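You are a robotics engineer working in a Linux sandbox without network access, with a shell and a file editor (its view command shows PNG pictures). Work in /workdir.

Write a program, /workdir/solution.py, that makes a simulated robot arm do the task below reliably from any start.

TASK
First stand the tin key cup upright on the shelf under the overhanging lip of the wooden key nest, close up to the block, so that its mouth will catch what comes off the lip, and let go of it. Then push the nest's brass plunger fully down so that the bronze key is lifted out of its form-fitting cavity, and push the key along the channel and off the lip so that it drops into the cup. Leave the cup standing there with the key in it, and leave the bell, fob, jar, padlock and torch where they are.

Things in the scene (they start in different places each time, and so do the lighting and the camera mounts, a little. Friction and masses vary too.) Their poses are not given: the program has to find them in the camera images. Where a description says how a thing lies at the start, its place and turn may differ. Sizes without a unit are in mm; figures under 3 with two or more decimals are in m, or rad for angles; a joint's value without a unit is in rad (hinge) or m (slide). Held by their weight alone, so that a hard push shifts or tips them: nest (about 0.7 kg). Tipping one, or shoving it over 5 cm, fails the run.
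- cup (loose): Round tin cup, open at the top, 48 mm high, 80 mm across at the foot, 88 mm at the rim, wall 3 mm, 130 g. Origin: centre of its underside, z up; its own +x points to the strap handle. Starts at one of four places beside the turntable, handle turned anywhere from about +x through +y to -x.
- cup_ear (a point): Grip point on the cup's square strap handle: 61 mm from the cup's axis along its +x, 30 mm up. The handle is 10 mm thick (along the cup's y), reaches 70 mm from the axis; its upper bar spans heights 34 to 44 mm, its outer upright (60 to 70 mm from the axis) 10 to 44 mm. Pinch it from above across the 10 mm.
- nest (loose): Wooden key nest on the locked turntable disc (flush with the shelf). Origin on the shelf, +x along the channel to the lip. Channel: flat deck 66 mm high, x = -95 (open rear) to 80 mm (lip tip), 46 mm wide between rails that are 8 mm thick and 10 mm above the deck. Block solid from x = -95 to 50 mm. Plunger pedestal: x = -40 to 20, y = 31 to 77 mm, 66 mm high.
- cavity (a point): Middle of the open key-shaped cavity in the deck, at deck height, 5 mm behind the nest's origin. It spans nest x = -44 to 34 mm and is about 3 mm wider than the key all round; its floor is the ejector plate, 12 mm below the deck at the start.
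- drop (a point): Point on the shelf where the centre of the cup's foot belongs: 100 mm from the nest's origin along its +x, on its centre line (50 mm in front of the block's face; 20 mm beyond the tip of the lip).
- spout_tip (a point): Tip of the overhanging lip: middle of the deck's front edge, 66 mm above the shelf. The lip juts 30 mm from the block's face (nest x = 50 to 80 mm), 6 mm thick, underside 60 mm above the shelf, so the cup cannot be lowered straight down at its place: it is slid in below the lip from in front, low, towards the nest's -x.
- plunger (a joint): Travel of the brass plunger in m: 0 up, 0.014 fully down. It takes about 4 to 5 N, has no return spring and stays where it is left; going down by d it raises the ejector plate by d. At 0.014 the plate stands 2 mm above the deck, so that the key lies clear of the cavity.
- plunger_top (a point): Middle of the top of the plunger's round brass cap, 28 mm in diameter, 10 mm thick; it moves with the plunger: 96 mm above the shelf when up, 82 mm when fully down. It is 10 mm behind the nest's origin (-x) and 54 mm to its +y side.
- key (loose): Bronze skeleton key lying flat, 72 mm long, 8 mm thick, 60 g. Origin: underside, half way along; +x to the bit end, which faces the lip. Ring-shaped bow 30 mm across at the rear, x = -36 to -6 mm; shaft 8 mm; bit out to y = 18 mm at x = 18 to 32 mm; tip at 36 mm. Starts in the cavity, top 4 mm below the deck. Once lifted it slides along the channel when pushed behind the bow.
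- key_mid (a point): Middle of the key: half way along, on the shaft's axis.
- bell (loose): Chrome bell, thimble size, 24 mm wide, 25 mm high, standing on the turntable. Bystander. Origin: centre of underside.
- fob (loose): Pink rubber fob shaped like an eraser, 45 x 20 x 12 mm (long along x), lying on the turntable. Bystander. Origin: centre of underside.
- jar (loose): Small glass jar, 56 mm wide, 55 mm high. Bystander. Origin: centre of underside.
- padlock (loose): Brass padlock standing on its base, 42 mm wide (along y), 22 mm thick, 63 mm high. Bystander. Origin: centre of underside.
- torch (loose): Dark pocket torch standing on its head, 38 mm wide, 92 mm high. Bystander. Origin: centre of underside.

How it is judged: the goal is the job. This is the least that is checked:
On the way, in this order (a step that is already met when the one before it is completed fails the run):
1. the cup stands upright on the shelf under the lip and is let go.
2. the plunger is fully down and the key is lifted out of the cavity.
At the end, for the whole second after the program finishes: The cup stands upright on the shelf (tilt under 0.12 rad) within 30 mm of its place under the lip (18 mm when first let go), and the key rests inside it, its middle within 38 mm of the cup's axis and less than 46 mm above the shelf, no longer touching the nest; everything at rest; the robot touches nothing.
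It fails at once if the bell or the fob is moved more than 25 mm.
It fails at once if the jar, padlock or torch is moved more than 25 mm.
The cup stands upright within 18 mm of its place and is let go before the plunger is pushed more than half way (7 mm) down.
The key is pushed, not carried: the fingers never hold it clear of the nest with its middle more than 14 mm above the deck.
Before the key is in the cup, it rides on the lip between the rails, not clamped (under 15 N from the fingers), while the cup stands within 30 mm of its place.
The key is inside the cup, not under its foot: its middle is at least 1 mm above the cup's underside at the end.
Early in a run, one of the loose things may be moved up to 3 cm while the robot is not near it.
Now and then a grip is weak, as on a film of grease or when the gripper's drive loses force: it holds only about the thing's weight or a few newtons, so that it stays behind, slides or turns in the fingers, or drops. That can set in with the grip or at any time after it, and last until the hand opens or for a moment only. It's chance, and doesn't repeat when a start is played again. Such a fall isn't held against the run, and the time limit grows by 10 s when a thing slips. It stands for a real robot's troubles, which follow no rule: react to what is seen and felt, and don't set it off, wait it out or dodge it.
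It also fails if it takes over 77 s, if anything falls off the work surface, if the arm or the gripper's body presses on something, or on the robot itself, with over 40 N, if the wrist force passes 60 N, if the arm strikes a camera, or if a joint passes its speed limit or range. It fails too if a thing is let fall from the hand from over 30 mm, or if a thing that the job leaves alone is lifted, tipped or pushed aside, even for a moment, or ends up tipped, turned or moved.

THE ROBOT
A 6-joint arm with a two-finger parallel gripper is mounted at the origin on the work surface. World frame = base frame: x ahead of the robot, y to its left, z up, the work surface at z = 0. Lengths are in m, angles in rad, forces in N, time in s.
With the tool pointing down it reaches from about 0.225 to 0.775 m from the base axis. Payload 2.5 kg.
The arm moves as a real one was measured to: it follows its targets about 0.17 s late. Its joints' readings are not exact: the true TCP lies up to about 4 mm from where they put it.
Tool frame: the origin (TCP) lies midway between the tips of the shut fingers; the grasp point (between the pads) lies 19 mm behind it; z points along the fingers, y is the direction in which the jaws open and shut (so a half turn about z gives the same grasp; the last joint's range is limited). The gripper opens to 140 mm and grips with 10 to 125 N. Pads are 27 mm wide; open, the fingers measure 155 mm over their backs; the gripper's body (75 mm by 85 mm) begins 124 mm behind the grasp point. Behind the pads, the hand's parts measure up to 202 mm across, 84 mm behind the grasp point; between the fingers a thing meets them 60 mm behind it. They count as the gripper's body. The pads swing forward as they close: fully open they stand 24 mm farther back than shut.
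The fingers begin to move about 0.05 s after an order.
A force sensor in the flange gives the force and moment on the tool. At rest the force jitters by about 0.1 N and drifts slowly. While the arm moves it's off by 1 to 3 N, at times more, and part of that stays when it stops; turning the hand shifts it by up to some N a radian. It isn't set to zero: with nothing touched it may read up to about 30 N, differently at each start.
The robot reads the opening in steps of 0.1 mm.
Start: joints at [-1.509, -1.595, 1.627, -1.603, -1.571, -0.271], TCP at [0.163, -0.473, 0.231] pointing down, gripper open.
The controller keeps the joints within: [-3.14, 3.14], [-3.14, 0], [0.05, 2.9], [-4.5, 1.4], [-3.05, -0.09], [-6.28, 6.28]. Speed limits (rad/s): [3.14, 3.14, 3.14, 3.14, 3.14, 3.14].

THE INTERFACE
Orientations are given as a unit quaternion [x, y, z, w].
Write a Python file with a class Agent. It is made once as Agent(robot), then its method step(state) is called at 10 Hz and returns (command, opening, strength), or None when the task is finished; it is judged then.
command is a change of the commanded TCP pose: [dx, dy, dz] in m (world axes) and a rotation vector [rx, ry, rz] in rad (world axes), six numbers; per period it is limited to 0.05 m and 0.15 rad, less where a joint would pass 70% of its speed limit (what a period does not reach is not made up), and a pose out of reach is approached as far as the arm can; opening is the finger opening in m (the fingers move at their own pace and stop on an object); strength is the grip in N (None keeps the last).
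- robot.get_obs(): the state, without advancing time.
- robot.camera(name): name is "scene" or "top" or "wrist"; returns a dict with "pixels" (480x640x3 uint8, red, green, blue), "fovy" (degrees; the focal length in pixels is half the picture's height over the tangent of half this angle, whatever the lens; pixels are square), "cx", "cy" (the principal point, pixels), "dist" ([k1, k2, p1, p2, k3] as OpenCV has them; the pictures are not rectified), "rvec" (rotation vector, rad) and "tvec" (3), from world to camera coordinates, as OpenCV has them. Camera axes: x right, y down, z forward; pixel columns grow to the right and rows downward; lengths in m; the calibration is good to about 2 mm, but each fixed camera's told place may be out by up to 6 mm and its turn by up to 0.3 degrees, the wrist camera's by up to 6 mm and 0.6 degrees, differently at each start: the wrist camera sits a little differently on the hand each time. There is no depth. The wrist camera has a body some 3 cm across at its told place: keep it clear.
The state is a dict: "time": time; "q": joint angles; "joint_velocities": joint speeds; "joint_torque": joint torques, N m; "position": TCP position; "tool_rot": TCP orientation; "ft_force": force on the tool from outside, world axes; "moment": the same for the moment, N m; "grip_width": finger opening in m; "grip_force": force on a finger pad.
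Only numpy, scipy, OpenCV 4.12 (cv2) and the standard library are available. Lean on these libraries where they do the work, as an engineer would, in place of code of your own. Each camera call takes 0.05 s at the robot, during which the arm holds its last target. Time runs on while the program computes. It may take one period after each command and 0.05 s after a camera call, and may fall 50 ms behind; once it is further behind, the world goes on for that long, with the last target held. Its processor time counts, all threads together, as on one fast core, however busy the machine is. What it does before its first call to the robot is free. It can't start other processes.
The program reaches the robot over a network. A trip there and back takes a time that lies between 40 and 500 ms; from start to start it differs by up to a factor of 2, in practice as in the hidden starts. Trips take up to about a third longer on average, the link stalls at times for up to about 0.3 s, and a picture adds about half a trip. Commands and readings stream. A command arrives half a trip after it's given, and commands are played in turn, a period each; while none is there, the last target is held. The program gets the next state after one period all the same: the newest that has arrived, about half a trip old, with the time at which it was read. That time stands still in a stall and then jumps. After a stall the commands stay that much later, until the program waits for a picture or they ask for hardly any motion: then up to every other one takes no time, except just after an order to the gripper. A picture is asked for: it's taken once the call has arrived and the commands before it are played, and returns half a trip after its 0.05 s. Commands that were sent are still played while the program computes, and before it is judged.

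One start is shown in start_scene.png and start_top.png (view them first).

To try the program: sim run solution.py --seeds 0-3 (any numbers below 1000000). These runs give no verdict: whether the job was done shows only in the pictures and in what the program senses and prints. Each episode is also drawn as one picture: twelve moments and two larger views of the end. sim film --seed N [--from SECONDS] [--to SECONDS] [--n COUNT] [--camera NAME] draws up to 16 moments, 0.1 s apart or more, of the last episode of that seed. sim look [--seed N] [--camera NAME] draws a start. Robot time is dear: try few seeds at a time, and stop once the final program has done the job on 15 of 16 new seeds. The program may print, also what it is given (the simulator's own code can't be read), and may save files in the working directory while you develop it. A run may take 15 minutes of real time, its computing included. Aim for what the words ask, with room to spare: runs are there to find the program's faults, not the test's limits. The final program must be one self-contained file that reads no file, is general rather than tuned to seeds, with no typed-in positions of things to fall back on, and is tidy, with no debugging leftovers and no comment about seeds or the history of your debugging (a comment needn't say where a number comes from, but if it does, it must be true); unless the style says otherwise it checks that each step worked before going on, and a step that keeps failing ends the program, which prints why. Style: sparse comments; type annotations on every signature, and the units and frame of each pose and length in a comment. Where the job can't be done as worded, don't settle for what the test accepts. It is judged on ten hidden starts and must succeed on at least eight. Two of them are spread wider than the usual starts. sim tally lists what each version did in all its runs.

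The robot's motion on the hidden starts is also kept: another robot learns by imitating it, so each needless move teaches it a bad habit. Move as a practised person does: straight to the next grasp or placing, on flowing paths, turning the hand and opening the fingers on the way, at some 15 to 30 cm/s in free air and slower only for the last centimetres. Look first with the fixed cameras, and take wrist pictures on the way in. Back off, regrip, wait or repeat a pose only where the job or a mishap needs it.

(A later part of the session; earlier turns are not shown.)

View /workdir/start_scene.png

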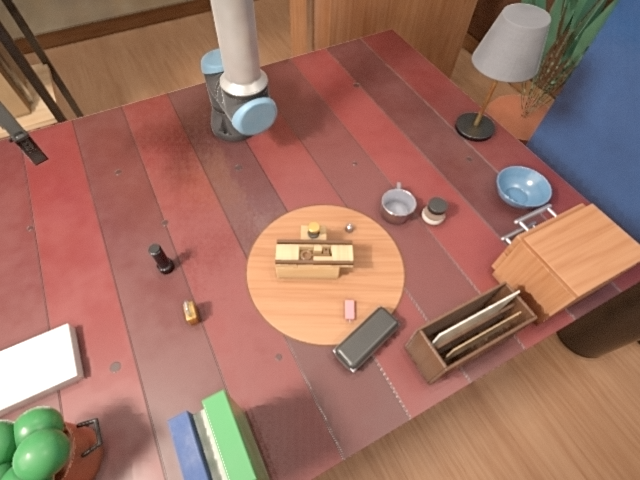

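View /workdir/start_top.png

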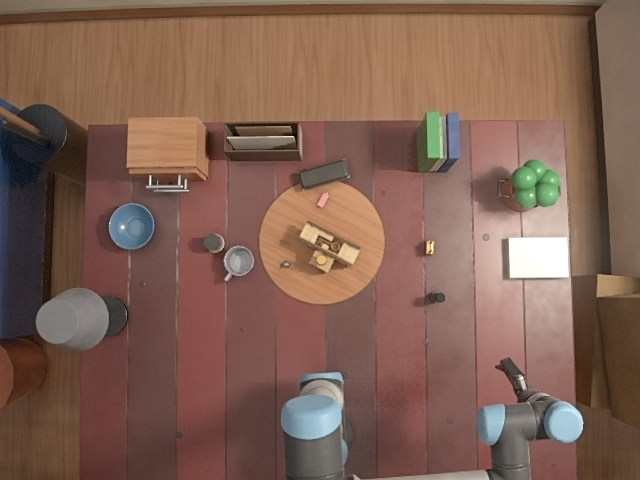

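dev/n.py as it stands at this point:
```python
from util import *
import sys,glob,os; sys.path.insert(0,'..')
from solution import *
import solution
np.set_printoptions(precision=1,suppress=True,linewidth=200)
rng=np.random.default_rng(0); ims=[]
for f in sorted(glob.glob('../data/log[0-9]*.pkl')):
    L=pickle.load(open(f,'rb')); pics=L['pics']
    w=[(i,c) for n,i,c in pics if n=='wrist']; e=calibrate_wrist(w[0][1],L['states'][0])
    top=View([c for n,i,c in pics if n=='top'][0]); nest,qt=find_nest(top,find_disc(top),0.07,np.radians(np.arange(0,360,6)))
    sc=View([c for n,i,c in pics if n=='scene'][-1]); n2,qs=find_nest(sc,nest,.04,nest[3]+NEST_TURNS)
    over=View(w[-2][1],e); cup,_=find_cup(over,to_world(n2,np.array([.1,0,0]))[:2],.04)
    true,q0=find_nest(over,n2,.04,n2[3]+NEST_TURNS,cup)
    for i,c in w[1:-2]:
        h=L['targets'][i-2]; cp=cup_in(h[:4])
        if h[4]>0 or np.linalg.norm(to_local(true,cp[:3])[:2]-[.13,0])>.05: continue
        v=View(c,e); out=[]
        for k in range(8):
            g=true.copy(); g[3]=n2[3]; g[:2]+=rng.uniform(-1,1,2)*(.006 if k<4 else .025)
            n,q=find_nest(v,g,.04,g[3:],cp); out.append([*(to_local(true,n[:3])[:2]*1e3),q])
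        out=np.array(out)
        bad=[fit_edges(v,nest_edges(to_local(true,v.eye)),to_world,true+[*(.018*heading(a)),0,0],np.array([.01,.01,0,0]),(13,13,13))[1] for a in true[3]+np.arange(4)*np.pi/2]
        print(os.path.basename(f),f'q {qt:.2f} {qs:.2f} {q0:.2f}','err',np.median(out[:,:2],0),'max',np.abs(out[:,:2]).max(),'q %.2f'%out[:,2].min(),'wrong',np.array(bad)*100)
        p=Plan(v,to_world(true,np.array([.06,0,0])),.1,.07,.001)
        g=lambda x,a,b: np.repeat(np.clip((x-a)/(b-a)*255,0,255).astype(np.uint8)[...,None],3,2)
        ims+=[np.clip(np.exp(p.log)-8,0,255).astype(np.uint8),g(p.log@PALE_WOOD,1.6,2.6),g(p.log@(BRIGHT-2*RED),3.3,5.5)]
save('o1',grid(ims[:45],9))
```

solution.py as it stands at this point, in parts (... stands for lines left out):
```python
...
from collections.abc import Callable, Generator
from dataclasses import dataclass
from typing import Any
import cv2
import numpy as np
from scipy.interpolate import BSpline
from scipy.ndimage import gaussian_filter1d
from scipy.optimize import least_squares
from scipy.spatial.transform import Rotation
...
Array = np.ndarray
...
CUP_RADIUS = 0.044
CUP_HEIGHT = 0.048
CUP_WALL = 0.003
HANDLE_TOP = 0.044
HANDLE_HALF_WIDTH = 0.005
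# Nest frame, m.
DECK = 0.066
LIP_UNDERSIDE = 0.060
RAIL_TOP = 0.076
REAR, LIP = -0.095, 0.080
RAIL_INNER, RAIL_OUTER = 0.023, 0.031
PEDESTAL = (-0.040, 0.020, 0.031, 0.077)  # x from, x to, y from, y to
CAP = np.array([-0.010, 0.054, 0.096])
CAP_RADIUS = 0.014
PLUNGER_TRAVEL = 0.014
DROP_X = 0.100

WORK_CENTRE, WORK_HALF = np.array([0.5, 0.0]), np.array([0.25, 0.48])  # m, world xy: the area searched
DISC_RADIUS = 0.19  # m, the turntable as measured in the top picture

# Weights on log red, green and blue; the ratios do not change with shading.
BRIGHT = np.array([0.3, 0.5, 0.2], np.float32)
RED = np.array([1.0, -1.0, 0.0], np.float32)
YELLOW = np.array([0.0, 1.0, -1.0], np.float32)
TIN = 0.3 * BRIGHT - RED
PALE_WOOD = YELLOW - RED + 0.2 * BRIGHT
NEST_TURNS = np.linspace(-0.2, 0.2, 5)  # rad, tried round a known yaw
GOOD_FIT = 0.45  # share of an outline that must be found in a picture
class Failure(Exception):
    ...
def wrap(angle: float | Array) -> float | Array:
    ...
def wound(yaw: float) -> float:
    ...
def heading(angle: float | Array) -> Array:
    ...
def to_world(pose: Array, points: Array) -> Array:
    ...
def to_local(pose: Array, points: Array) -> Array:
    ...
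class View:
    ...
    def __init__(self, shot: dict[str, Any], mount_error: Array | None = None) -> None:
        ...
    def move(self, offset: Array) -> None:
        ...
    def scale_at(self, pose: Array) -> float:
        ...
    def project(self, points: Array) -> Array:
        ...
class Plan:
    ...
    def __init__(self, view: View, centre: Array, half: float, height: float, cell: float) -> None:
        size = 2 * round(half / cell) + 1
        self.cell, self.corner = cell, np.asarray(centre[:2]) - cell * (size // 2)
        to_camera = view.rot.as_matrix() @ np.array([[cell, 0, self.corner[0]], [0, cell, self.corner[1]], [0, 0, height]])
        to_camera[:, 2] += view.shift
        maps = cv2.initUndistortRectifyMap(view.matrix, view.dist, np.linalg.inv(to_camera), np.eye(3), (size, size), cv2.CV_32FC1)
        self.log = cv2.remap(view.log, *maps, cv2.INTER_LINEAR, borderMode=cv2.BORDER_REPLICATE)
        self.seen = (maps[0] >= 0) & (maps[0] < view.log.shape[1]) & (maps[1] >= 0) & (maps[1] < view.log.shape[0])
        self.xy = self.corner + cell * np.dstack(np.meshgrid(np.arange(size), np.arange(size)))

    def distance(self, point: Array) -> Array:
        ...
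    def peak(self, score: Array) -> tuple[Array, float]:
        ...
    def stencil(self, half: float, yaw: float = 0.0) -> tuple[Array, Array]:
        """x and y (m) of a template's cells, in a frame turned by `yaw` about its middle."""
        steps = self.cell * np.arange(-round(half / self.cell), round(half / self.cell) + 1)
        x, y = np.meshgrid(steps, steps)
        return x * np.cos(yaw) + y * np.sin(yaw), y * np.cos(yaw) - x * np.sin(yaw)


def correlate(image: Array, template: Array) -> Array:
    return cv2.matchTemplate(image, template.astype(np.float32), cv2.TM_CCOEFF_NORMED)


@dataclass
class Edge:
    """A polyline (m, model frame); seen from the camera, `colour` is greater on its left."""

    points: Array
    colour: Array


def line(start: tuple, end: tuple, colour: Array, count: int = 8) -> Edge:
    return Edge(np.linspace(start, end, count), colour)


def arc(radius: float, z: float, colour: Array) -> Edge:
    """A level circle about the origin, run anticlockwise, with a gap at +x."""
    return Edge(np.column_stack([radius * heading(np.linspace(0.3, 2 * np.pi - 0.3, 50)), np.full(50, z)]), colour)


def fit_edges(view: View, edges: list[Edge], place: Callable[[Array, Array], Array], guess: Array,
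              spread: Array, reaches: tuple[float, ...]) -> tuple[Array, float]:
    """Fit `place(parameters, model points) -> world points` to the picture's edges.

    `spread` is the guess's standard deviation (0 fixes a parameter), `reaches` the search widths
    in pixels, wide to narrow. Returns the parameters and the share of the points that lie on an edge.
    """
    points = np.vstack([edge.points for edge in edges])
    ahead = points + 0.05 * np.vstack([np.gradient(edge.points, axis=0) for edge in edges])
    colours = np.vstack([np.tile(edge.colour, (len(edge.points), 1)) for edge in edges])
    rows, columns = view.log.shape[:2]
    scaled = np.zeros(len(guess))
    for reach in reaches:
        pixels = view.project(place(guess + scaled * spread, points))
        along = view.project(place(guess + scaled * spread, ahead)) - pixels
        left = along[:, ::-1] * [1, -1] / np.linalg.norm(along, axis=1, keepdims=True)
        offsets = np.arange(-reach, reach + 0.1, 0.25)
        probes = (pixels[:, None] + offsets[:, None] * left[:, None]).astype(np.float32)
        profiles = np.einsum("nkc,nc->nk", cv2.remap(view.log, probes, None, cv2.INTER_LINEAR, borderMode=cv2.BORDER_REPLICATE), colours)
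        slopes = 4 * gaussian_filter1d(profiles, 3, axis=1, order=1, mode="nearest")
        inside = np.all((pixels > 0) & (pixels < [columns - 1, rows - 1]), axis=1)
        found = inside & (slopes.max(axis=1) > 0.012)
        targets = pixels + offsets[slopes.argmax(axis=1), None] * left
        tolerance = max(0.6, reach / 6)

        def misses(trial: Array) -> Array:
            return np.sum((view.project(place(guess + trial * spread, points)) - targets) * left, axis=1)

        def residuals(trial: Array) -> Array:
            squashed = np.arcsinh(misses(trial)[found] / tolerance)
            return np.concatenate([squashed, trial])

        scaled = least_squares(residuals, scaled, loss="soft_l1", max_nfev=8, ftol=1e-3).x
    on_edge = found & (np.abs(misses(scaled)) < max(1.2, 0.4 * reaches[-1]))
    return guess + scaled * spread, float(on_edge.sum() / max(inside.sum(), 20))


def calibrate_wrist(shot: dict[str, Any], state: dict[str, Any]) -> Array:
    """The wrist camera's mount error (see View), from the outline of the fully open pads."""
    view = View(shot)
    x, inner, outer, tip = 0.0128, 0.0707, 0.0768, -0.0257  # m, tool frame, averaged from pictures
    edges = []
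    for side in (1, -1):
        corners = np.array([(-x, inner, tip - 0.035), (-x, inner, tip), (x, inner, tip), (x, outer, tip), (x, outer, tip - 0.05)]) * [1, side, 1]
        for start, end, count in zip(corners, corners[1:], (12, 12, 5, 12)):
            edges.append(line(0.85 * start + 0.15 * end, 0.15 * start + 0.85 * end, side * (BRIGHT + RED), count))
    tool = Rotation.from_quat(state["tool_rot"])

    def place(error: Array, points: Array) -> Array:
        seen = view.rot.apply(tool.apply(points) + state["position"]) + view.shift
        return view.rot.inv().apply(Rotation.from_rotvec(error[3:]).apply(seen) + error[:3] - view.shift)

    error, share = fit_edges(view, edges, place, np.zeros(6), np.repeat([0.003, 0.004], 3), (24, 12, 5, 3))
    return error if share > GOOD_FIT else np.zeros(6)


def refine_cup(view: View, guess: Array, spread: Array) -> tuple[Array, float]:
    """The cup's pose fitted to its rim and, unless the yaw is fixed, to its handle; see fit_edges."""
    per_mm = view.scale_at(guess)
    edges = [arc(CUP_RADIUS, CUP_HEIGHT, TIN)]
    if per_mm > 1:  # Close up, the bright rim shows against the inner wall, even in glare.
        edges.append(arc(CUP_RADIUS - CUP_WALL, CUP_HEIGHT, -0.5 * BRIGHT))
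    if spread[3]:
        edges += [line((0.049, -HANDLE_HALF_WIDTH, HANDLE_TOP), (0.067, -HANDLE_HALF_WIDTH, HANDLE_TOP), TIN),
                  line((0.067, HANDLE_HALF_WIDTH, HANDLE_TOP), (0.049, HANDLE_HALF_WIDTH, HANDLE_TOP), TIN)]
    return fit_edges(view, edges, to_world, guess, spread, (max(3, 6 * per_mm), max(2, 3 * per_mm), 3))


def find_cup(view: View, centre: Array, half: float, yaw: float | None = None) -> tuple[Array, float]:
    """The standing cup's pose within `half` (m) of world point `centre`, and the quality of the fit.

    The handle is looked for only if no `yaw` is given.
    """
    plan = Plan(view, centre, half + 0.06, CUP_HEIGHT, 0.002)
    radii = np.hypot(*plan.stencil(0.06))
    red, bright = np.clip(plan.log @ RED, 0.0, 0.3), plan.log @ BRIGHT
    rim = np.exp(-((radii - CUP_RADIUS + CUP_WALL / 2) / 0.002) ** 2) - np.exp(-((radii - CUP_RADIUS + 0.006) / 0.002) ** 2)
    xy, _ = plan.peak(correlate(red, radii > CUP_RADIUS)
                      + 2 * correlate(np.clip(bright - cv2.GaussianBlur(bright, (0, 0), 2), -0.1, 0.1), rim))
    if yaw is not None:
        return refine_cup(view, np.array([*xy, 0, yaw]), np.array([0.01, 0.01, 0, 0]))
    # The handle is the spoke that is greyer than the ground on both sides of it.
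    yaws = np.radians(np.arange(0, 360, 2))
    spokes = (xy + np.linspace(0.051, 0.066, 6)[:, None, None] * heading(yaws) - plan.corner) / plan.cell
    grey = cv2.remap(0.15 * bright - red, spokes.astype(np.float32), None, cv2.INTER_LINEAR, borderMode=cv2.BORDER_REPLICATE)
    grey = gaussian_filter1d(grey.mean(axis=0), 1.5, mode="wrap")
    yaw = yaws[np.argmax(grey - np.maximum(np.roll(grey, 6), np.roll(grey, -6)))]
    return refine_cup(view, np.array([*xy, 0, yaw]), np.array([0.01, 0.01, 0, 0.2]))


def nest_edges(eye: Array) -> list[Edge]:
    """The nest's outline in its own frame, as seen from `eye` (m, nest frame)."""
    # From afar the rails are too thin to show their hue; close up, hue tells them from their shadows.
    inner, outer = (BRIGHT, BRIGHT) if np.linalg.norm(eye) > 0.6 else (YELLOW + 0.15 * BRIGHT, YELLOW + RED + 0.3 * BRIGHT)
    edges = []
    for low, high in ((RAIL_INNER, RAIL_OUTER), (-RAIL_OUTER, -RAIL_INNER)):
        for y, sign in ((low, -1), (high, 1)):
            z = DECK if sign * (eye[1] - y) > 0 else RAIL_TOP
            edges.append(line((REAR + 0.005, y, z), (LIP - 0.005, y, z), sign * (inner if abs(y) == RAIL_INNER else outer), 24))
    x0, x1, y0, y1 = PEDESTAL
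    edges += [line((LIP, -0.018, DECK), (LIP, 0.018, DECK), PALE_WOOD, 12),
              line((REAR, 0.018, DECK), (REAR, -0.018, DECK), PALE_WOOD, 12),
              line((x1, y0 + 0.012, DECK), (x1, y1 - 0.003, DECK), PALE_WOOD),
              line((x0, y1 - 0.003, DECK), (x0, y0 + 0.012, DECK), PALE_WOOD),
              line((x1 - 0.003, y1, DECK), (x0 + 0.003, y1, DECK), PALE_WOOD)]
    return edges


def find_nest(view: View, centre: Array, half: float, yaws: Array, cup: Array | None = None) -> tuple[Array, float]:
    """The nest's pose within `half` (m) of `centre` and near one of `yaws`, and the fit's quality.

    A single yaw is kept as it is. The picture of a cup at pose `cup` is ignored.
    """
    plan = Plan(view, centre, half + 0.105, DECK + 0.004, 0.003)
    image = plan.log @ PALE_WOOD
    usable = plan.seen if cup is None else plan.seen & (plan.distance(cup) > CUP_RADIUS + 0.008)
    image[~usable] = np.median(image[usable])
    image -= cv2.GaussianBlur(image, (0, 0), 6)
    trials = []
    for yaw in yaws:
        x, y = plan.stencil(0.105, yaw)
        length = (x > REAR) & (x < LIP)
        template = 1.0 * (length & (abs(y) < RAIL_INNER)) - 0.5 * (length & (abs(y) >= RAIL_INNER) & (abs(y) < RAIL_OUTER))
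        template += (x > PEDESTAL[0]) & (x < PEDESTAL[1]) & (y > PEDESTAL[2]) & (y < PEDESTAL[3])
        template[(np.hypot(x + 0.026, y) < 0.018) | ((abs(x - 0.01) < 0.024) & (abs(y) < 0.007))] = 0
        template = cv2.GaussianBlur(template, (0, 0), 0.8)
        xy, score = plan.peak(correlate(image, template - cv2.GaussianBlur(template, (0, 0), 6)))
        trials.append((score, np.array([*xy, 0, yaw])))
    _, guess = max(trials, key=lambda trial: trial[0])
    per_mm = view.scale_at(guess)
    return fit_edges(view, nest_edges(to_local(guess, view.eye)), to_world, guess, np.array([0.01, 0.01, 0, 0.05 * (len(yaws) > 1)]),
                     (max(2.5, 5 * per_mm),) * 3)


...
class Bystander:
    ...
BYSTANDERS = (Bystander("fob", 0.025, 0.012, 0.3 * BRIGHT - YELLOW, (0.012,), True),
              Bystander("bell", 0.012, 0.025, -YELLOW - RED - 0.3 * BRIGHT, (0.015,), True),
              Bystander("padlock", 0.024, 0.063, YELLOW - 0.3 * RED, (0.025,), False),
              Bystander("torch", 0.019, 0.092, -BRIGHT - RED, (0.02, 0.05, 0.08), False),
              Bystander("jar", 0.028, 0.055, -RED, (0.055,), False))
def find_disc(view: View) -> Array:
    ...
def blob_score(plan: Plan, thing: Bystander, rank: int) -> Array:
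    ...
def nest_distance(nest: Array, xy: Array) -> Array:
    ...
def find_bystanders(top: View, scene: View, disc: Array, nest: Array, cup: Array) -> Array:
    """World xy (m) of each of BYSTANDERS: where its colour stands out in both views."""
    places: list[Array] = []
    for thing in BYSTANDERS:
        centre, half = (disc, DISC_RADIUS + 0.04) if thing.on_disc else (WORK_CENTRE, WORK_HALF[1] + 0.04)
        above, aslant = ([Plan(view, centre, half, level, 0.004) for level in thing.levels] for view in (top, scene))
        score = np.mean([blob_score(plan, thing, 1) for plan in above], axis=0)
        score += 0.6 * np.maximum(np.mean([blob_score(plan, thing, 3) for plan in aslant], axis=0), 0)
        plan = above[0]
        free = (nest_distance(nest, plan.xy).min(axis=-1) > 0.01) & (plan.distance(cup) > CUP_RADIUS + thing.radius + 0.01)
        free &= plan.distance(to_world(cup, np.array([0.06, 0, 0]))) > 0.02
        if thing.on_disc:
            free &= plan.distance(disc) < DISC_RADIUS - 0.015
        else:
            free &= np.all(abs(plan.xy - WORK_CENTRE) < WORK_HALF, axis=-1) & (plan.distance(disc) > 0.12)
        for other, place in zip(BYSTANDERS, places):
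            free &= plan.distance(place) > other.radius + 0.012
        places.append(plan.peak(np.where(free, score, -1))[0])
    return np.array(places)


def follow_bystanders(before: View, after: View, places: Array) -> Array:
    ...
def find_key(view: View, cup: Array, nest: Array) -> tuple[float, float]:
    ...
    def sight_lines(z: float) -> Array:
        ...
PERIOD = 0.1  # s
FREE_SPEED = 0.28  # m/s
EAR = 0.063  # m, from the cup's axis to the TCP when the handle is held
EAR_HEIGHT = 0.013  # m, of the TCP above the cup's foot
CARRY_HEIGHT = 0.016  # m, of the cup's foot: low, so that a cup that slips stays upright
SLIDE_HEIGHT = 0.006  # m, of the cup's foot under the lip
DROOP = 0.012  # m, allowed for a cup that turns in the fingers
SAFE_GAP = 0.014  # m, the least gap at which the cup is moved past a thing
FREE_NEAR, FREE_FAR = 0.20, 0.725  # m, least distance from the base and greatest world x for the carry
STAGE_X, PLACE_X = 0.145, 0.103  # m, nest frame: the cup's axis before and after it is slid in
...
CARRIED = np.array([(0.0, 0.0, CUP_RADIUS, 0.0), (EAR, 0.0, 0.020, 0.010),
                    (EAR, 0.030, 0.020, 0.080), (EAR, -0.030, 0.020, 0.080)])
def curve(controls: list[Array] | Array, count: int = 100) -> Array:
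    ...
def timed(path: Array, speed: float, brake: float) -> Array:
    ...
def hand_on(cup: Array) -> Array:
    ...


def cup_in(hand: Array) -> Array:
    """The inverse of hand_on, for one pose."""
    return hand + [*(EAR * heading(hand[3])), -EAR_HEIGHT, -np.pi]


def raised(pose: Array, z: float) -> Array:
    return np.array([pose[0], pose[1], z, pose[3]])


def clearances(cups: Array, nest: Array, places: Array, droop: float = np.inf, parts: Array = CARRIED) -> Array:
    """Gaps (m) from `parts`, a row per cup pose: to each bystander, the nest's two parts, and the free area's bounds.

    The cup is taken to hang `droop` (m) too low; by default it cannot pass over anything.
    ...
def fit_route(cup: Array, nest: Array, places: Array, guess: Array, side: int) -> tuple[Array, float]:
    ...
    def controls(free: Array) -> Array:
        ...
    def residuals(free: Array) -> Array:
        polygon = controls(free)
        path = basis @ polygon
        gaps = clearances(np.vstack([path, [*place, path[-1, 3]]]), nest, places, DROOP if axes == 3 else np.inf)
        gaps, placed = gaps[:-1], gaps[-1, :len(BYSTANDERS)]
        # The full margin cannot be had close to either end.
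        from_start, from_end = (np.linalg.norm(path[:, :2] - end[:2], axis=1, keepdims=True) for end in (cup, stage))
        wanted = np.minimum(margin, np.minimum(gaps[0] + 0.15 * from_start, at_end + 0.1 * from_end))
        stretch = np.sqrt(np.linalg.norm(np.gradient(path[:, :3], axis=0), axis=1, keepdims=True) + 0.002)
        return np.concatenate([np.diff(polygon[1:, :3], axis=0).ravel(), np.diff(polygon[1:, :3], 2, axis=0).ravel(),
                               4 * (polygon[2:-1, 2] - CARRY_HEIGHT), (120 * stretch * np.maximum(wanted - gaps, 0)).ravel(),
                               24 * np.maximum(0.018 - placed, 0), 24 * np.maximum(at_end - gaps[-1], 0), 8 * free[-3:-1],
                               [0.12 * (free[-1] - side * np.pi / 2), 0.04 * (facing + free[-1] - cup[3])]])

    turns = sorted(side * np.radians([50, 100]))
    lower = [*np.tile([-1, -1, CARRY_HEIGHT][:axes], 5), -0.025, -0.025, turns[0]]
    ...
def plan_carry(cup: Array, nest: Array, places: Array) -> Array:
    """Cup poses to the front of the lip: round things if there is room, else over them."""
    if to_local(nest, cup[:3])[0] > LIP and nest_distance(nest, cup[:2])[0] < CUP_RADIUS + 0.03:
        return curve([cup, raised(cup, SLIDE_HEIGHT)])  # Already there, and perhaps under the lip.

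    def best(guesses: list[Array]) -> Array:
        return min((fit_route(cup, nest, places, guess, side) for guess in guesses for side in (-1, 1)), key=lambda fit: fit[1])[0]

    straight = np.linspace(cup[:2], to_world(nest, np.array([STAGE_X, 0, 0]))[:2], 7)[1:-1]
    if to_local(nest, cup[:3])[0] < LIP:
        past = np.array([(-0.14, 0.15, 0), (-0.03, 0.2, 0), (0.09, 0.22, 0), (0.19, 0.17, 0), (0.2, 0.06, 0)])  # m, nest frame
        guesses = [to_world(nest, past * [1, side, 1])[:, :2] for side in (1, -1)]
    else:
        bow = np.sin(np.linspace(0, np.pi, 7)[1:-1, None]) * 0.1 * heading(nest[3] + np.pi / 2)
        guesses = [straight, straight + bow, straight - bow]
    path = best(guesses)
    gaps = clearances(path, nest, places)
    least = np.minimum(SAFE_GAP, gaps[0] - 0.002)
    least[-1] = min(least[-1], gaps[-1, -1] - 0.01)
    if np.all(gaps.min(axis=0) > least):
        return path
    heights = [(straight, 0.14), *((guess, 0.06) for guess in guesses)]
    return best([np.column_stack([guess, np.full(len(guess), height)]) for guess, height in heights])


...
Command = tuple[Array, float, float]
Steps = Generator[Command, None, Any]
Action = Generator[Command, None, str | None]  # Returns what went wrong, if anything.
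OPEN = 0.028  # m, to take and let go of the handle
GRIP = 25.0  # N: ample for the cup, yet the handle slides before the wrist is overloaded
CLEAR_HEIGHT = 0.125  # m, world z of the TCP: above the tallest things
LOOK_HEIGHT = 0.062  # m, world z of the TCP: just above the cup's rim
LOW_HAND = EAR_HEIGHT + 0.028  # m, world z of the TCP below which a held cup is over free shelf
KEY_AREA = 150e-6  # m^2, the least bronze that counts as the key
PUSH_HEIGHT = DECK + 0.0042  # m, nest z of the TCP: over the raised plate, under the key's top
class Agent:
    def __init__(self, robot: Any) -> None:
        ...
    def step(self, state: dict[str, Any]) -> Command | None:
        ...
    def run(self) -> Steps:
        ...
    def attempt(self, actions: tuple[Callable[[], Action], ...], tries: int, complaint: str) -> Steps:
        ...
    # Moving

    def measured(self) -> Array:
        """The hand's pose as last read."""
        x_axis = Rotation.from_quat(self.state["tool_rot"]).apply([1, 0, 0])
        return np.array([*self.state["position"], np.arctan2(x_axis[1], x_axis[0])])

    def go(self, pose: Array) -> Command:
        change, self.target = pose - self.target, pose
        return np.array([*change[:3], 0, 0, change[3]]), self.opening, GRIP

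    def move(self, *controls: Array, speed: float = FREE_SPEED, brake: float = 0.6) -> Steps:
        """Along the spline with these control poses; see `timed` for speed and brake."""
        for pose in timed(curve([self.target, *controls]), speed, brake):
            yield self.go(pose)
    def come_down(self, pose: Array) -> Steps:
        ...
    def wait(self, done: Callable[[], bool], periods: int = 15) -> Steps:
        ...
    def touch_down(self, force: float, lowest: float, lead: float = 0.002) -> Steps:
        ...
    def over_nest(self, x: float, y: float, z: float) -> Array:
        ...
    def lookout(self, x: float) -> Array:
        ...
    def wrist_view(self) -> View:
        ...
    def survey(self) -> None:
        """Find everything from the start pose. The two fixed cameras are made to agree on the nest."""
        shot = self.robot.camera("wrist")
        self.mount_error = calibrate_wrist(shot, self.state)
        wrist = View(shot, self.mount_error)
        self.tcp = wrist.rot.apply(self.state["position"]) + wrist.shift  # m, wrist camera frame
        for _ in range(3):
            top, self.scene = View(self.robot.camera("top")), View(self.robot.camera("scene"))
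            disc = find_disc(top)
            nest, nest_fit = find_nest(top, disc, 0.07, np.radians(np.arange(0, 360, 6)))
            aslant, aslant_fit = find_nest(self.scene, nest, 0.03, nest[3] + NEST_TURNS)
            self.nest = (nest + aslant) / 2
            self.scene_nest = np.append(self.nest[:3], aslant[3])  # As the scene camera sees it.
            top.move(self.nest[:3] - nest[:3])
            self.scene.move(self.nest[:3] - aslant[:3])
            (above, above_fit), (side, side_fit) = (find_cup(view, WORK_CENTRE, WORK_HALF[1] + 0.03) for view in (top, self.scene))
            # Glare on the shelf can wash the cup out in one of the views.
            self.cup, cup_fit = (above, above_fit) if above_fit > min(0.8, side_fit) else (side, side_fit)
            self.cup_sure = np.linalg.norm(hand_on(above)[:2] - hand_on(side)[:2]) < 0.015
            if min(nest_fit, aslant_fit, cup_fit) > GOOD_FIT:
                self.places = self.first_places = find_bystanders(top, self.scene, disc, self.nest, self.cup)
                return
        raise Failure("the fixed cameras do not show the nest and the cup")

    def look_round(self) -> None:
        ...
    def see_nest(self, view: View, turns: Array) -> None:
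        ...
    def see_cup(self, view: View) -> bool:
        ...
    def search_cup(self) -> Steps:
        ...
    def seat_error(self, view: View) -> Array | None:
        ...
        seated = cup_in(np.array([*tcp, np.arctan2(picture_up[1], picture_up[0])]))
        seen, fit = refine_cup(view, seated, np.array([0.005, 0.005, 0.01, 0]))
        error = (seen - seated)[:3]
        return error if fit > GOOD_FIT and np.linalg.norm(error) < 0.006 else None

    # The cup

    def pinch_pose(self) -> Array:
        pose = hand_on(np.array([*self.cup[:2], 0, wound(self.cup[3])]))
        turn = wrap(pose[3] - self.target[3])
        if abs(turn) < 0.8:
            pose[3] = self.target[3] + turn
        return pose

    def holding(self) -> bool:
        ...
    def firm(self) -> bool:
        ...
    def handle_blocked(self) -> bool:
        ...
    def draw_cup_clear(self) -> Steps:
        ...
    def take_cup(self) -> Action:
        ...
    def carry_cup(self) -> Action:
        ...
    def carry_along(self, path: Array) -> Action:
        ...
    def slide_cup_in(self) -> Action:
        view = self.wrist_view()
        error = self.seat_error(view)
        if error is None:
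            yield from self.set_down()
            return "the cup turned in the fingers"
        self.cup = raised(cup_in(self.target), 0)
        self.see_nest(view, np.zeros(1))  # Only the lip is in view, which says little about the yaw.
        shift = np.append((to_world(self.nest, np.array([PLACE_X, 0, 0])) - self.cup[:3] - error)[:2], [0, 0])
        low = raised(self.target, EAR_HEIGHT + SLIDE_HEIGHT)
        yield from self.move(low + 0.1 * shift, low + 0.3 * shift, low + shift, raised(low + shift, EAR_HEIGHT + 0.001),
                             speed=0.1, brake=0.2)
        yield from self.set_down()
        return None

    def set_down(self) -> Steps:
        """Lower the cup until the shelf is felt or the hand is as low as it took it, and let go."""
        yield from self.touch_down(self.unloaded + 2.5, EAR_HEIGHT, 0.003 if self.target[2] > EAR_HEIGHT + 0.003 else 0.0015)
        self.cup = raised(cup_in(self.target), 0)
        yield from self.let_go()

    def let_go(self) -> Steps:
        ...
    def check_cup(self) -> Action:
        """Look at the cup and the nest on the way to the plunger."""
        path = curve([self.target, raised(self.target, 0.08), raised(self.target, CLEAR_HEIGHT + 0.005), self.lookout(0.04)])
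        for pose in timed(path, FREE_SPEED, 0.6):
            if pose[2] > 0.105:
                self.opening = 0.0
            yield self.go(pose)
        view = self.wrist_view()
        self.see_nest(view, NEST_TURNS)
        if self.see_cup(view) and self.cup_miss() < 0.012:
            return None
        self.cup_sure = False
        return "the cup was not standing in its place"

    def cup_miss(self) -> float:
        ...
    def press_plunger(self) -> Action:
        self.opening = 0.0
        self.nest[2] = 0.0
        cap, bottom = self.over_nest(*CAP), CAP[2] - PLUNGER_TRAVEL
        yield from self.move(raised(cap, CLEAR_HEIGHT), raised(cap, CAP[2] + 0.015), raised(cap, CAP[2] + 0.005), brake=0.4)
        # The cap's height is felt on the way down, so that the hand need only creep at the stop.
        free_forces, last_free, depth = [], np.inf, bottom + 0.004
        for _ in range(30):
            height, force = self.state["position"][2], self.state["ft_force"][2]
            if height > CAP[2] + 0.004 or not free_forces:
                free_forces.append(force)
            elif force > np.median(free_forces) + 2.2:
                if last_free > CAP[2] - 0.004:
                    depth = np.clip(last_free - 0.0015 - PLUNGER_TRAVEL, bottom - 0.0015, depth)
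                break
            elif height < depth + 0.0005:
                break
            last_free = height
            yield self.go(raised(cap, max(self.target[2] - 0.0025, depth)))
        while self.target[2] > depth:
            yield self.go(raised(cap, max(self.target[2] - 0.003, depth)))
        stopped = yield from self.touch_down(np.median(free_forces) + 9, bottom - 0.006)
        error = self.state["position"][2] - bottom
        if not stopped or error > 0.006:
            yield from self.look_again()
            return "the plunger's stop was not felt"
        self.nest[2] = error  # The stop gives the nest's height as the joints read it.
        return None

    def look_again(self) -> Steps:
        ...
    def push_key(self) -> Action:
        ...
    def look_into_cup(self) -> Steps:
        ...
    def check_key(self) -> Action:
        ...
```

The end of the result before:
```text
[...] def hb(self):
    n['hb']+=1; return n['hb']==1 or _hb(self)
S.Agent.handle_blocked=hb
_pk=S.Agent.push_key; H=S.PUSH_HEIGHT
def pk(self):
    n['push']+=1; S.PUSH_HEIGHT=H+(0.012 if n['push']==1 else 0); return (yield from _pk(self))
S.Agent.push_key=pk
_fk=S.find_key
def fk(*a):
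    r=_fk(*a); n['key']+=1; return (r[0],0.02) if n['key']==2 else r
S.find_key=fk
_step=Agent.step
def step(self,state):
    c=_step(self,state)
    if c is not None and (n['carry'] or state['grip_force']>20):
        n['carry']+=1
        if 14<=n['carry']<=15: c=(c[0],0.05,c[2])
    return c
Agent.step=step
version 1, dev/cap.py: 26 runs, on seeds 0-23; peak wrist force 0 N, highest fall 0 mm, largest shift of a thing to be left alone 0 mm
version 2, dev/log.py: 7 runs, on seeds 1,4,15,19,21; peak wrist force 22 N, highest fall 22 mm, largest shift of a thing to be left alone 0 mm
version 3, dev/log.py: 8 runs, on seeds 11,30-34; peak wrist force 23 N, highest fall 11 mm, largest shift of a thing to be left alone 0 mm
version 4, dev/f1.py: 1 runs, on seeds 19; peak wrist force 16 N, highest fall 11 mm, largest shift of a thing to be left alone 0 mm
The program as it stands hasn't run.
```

```bash
cd /workdir && sed -n 855,915p solution.py; awk 'length>120{print FILENAME":"FNR": "length}' solution.py
```

```text
            elif force > np.median(free_forces) + 2.2:
                if last_free > CAP[2] - 0.004:
                    depth = np.clip(last_free - 0.0015 - PLUNGER_TRAVEL, bottom - 0.0015, depth)
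                break
            elif height < depth + 0.0005:
                break
            last_free = height
            yield self.go(raised(cap, max(self.target[2] - 0.0025, depth)))
        while self.target[2] > depth:
            yield self.go(raised(cap, max(self.target[2] - 0.003, depth)))
        stopped = yield from self.touch_down(np.median(free_forces) + 9, bottom - 0.006)
        error = self.state["position"][2] - bottom
        if not stopped or error > 0.006:
            yield from self.look_again()
            return "the plunger's stop was not felt"
        self.nest[2] = error  # The stop gives the nest's height as the joints read it.
        return None

    def look_again(self) -> Steps:
        yield from self.move(raised(self.target, CLEAR_HEIGHT), self.lookout(0.04))
        self.see_nest(self.wrist_view(), NEST_TURNS)

    def push_key(self) -> Action:
        # The stroke slants towards +y, against the key's bent to veer to the side of its bit,
        # and slows at the lip, so that the key tips off it well inside the cup's mouth.
        start, end = self.over_nest(-0.060, -0.003, PUSH_HEIGHT), self.over_nest(LIP, 0.004, PUSH_HEIGHT)
        yield from self.move(raised(self.target, 0.102), raised(start, 0.105), raised(start, 0.085), start, brake=0.35)
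        yield self.go(start)
        forces = []
        for pose in timed(curve([start, end]), 0.12, 0.06):
            forces.append(-self.state["ft_force"][:2] @ heading(self.nest[3]))
            if min(forces[-3:]) > np.median(forces[:3]) + 3.5:
                yield from self.look_again()
                return "the push was blocked"
            yield self.go(pose)
        return None

    def look_into_cup(self) -> Steps:
        """Draw back to where the camera sees the cup's floor; returns what find_key does."""
        ahead = self.target + [*(0.015 * heading(self.nest[3])), 0.01, 0]
        yield from self.move(ahead, raised(ahead, CLEAR_HEIGHT), raised(ahead, CLEAR_HEIGHT + 0.005), self.lookout(0.14))
        view = self.wrist_view()
        if not self.see_cup(view) or self.cup_miss() > 0.028:
            raise Failure("the cup was knocked from its place")
        return find_key(view, self.cup, self.nest)

    def check_key(self) -> Action:
        area, reach = yield from self.look_into_cup()
        # A key that lies flat spans the cup's floor. One that does not is swept off the lip's edge.
        if area > KEY_AREA and reach < 0.027:
            print("The key seems to lean on the lip.")
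            start, end = (self.over_nest(LIP + 0.012, y, CUP_HEIGHT + 0.007) for y in (-0.05, 0.02))
            yield from self.move(raised(start, CLEAR_HEIGHT), raised(start, 0.1), start, brake=0.35)
            yield from self.move(end, speed=0.06)
            area, _ = yield from self.look_into_cup()
        return None if area > KEY_AREA else "no key was seen in the cup"
solution.py:120: 123
solution.py:122: 131
solution.py:182: 137
solution.py:207: 145
solution.py:240: 124
solution.py:248: 125
solution.py:257: 123
solution.py:262: 128
solution.py:286: 123
solution.py:294: 133
solution.py:347: 123
solution.py:493: 125
solution.py:494: 122
solution.py:511: 131
solution.py:515: 127
solution.py:651: 131
solution.py:816: 125
solution.py:826: 125
solution.py:848: 124
solution.py:895: 121
```

```bash
cd /workdir && cp solution.py dev/solution_before_tidy.py && python3 - <<'EOF'
s=open('solution.py').read()
def R(a,b):
    global s
    assert s.count(a)==1,(s.count(a),a)
    s=s.replace(a,b)
R("CAP_RADIUS = 0.014\n","")
R("CAP = np.array([-0.010, 0.054, 0.096])","CAP = np.array([-0.010, 0.054, 0.096])  # middle of the plunger's top, when up")
R("""        to_camera = view.rot.as_matrix() @ np.array([[cell, 0, self.corner[0]], [0, cell, self.corner[1]], [0, 0, height]])
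""","""        from_cells = np.array([[cell, 0, self.corner[0]], [0, cell, self.corner[1]], [0, 0, height]])
        to_camera = view.rot.as_matrix() @ from_cells
""")
R("""        maps = cv2.initUndistortRectifyMap(view.matrix, view.dist, np.linalg.inv(to_camera), np.eye(3), (size, size), cv2.CV_32FC1)
""","""        maps = cv2.initUndistortRectifyMap(view.matrix, view.dist, np.linalg.inv(to_camera), np.eye(3),
                                           (size, size), cv2.CV_32FC1)
""")
R("""        profiles = np.einsum("nkc,nc->nk", cv2.remap(view.log, probes, None, cv2.INTER_LINEAR, borderMode=cv2.BORDER_REPLICATE), colours)
""","""        profiles = np.einsum("nkc,nc->nk", sample(view.log, probes), colours)
""")
R("""        probes = (pixels[:, None] + offsets[:, None] * left[:, None]).astype(np.float32)
""","""        probes = pixels[:, None] + offsets[:, None] * left[:, None]
""")
R("""def correlate(image: Array, template: Array) -> Array:""","""def sample(image: Array, pixels: Array) -> Array:
    return cv2.remap(image, pixels.astype(np.float32), None, cv2.INTER_LINEAR, borderMode=cv2.BORDER_REPLICATE)


def correlate(image: Array, template: Array) -> Array:""")
R("""    grey = cv2.remap(0.15 * bright - red, spokes.astype(np.float32), None, cv2.INTER_LINEAR, borderMode=cv2.BORDER_REPLICATE)
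    grey = gaussian_filter1d(grey.mean(axis=0), 1.5, mode="wrap")
""","""    grey = gaussian_filter1d(sample(0.15 * bright - red, spokes).mean(axis=0), 1.5, mode="wrap")
""")
R("""    edges = []
    for side in (1, -1):
        corners = np.array([(-x, inner, tip - 0.035), (-x, inner, tip), (x, inner, tip), (x, outer, tip), (x, outer, tip - 0.05)]) * [1, side, 1]
""","""    outline = np.array([(-x, inner, tip - 0.035), (-x, inner, tip), (x, inner, tip),
                        (x, outer, tip), (x, outer, tip - 0.05)])
    edges = []
    for side in (1, -1):
        corners = outline * [1, side, 1]
""")
R("""    rim = np.exp(-((radii - CUP_RADIUS + CUP_WALL / 2) / 0.002) ** 2) - np.exp(-((radii - CUP_RADIUS + 0.006) / 0.002) ** 2)
    xy, _ = plan.peak(correlate(red, radii > CUP_RADIUS)
                      + 2 * correlate(np.clip(bright - cv2.GaussianBlur(bright, (0, 0), 2), -0.1, 0.1), rim))
""","""    rim, inside = (np.exp(-((radii - CUP_RADIUS + inset) / 0.002) ** 2) for inset in (CUP_WALL / 2, 0.006))
    detail = np.clip(bright - cv2.GaussianBlur(bright, (0, 0), 2), -0.1, 0.1)
    xy, _ = plan.peak(correlate(red, radii > CUP_RADIUS) + 2 * correlate(detail, rim - inside))
""")
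R("""    inner, outer = (BRIGHT, BRIGHT) if np.linalg.norm(eye) > 0.6 else (YELLOW + 0.15 * BRIGHT, YELLOW + RED + 0.3 * BRIGHT)
""","""    far = np.linalg.norm(eye) > 0.6
    inner, outer = (BRIGHT, BRIGHT) if far else (YELLOW + 0.15 * BRIGHT, YELLOW + RED + 0.3 * BRIGHT)
""")
R("""            edges.append(line((REAR + 0.005, y, z), (LIP - 0.005, y, z), sign * (inner if abs(y) == RAIL_INNER else outer), 24))
""","""            colour = sign * (inner if abs(y) == RAIL_INNER else outer)
            edges.append(line((REAR + 0.005, y, z), (LIP - 0.005, y, z), colour, 24))
""")
R("""        template = 1.0 * (length & (abs(y) < RAIL_INNER)) - 0.5 * (length & (abs(y) >= RAIL_INNER) & (abs(y) < RAIL_OUTER))
""","""        template = length * np.select([abs(y) < RAIL_INNER, abs(y) < RAIL_OUTER], [1.0, -0.5])
""")
R("""    per_mm = view.scale_at(guess)
    return fit_edges(view, nest_edges(to_local(guess, view.eye)), to_world, guess, np.array([0.01, 0.01, 0, 0.05 * (len(yaws) > 1)]),
                     (max(2.5, 5 * per_mm),) * 3)
""","""    spread = np.array([0.01, 0.01, 0, 0.05 * (len(yaws) > 1)])
    reach = max(2.5, 5 * view.scale_at(guess))
    return fit_edges(view, nest_edges(to_local(guess, view.eye)), to_world, guess, spread, (reach,) * 3)
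""")
R("""        free = (nest_distance(nest, plan.xy).min(axis=-1) > 0.01) & (plan.distance(cup) > CUP_RADIUS + thing.radius + 0.01)
""","""        free = nest_distance(nest, plan.xy).min(axis=-1) > 0.01
        free &= plan.distance(cup) > CUP_RADIUS + thing.radius + 0.01
""")
R("""        return np.concatenate([np.diff(polygon[1:, :3], axis=0).ravel(), np.diff(polygon[1:, :3], 2, axis=0).ravel(),
                               4 * (polygon[2:-1, 2] - CARRY_HEIGHT), (120 * stretch * np.maximum(wanted - gaps, 0)).ravel(),
                               24 * np.maximum(0.018 - placed, 0), 24 * np.maximum(at_end - gaps[-1], 0), 8 * free[-3:-1],
                               [0.12 * (free[-1] - side * np.pi / 2), 0.04 * (facing + free[-1] - cup[3])]])
""","""        return np.concatenate([
            np.diff(polygon[1:, :3], axis=0).ravel(),  # short
            np.diff(polygon[1:, :3], 2, axis=0).ravel(),  # smooth
            4 * (polygon[2:-1, 2] - CARRY_HEIGHT),  # low
            (120 * stretch * np.maximum(wanted - gaps, 0)).ravel(),  # clear on the way
            24 * np.maximum(0.018 - placed, 0), 24 * np.maximum(at_end - gaps[-1], 0),  # clear at the end
            8 * free[-3:-1], [0.12 * (free[-1] - side * np.pi / 2), 0.04 * (facing + free[-1] - cup[3])]])
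""")
R("""        return min((fit_route(cup, nest, places, guess, side) for guess in guesses for side in (-1, 1)), key=lambda fit: fit[1])[0]
""","""        fits = [fit_route(cup, nest, places, guess, side) for guess in guesses for side in (-1, 1)]
        return min(fits, key=lambda fit: fit[1])[0]
""")
R("""        past = np.array([(-0.14, 0.15, 0), (-0.03, 0.2, 0), (0.09, 0.22, 0), (0.19, 0.17, 0), (0.2, 0.06, 0)])  # m, nest frame
""","""        # m, nest frame: a way round its side
        past = np.array([(-0.14, 0.15, 0), (-0.03, 0.2, 0), (0.09, 0.22, 0), (0.19, 0.17, 0), (0.2, 0.06, 0)])
""")
R("""            (above, above_fit), (side, side_fit) = (find_cup(view, WORK_CENTRE, WORK_HALF[1] + 0.03) for view in (top, self.scene))
""","""            above, above_fit = find_cup(top, WORK_CENTRE, WORK_HALF[1] + 0.03)
            side, side_fit = find_cup(self.scene, WORK_CENTRE, WORK_HALF[1] + 0.03)
""")
R("""        yield from self.move(low + 0.1 * shift, low + 0.3 * shift, low + shift, raised(low + shift, EAR_HEIGHT + 0.001),
                             speed=0.1, brake=0.2)
""","""        end = raised(low + shift, EAR_HEIGHT + 0.001)
        yield from self.move(low + 0.1 * shift, low + 0.3 * shift, low + shift, end, speed=0.1, brake=0.2)
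""")
R("""        yield from self.touch_down(self.unloaded + 2.5, EAR_HEIGHT, 0.003 if self.target[2] > EAR_HEIGHT + 0.003 else 0.0015)
""","""        lead = 0.003 if self.target[2] > EAR_HEIGHT + 0.003 else 0.0015
        yield from self.touch_down(self.unloaded + 2.5, EAR_HEIGHT, lead)
""")
R("""        path = curve([self.target, raised(self.target, 0.08), raised(self.target, CLEAR_HEIGHT + 0.005), self.lookout(0.04)])
""","""        lift = [raised(self.target, z) for z in (0.08, CLEAR_HEIGHT + 0.005)]
        path = curve([self.target, *lift, self.lookout(0.04)])
""")
R("""        yield from self.move(raised(cap, CLEAR_HEIGHT), raised(cap, CAP[2] + 0.015), raised(cap, CAP[2] + 0.005), brake=0.4)
""","""        yield from self.move(*(raised(cap, z) for z in (CLEAR_HEIGHT, CAP[2] + 0.015, CAP[2] + 0.005)), brake=0.4)
""")
R("""        yield from self.move(ahead, raised(ahead, CLEAR_HEIGHT), raised(ahead, CLEAR_HEIGHT + 0.005), self.lookout(0.14))
""","""        lift = [raised(ahead, z) for z in (CLEAR_HEIGHT, CLEAR_HEIGHT + 0.005)]
        yield from self.move(ahead, *lift, self.lookout(0.14))
""")
R("""def line(start: tuple, end: tuple, colour: Array, count: int = 8) -> Edge:
""","""def line(start: tuple | Array, end: tuple | Array, colour: Array, count: int = 8) -> Edge:
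    \"\"\"A straight edge between two points (m, model frame).\"\"\"
""")
R('''"""A level circle about the origin, run anticlockwise, with a gap at +x."""''','''"""A level circle (m, model frame) about the origin, run anticlockwise, with a gap at +x."""''')
R("""def raised(pose: Array, z: float) -> Array:
""","""def raised(pose: Array, z: float) -> Array:
    \"\"\"The same pose at this world z (m).\"\"\"
""")
R("""    def go(self, pose: Array) -> Command:
""","""    def go(self, pose: Array) -> Command:
        \"\"\"The command that makes this hand pose the target.\"\"\"
""")
R("""    def pinch_pose(self) -> Array:
""","""    def pinch_pose(self) -> Array:
        \"\"\"The hand pose at the standing cup's handle, without unwinding a hand that is nearly there.\"\"\"
""")
open('solution.py','w').write(s)
EOF
awk 'length>120{print FILENAME":"FNR": "length}' solution.py; python3 -m pyflakes solution.py 2>/dev/null; python3 -c "import solution"; cd dev && cat h.py | head -30; python3 h.py | tail -32
```

```text
from util import *
import sys,glob; sys.path.insert(0,'..')
from solution import *
class Rb:
    def __init__(s,d): s.d=d
    def camera(s,n): return s.d[n]
sets=[(s,load(s)) for s in range(24)]
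for f in sorted(glob.glob('../data/log[3-9][0-9]*.pkl')):
    L=pickle.load(open(f,'rb')); d={n:c for n,i,c in L['pics'][:3]}; d['state']=L['states'][0]; sets.append((f[8:-4],d))
import time
for s,d in sets:
    a=Agent(Rb(d)); a.state=d['state']; t=time.process_time(); a.survey(); t=time.process_time()-t
    c,q=find_cup(a.scene,WORK_CENTRE,.51)
    print(s,a.cup_sure,round(np.linalg.norm(hand_on(c)[:2]-hand_on(a.cup)[:2])*1e3),'blocked' if a.handle_blocked() else '',round(t,2),end=' | ')
0 True 0  0.33 | 1 True 2  0.32 | 2 True 1  0.31 | 3 True 4  0.3 | 4 True 5  0.3 | 5 True 3  0.29 | 6 True 1  0.28 | 7 True 2  0.3 | 8 True 3  0.3 | 9 True 5  0.3 | 10 True 2  0.31 | 11 True 1  0.31 | 12 True 4  0.32 | 13 True 2  0.31 | 14 True 1  0.32 | 15 True 5  0.32 | 16 True 2  0.32 | 17 True 1  0.32 | 18 True 2  0.32 | 19 True 1  0.32 | 20 True 2  0.31 | 21 True 3  0.31 | 22 True 3  0.32 | 23 True 4  0.31 | log30 True 3  0.32 | log31 True 2  0.32 | log32 True 2  0.32 | log33 True 1  0.31 | log34 True 3  0.31 |
```

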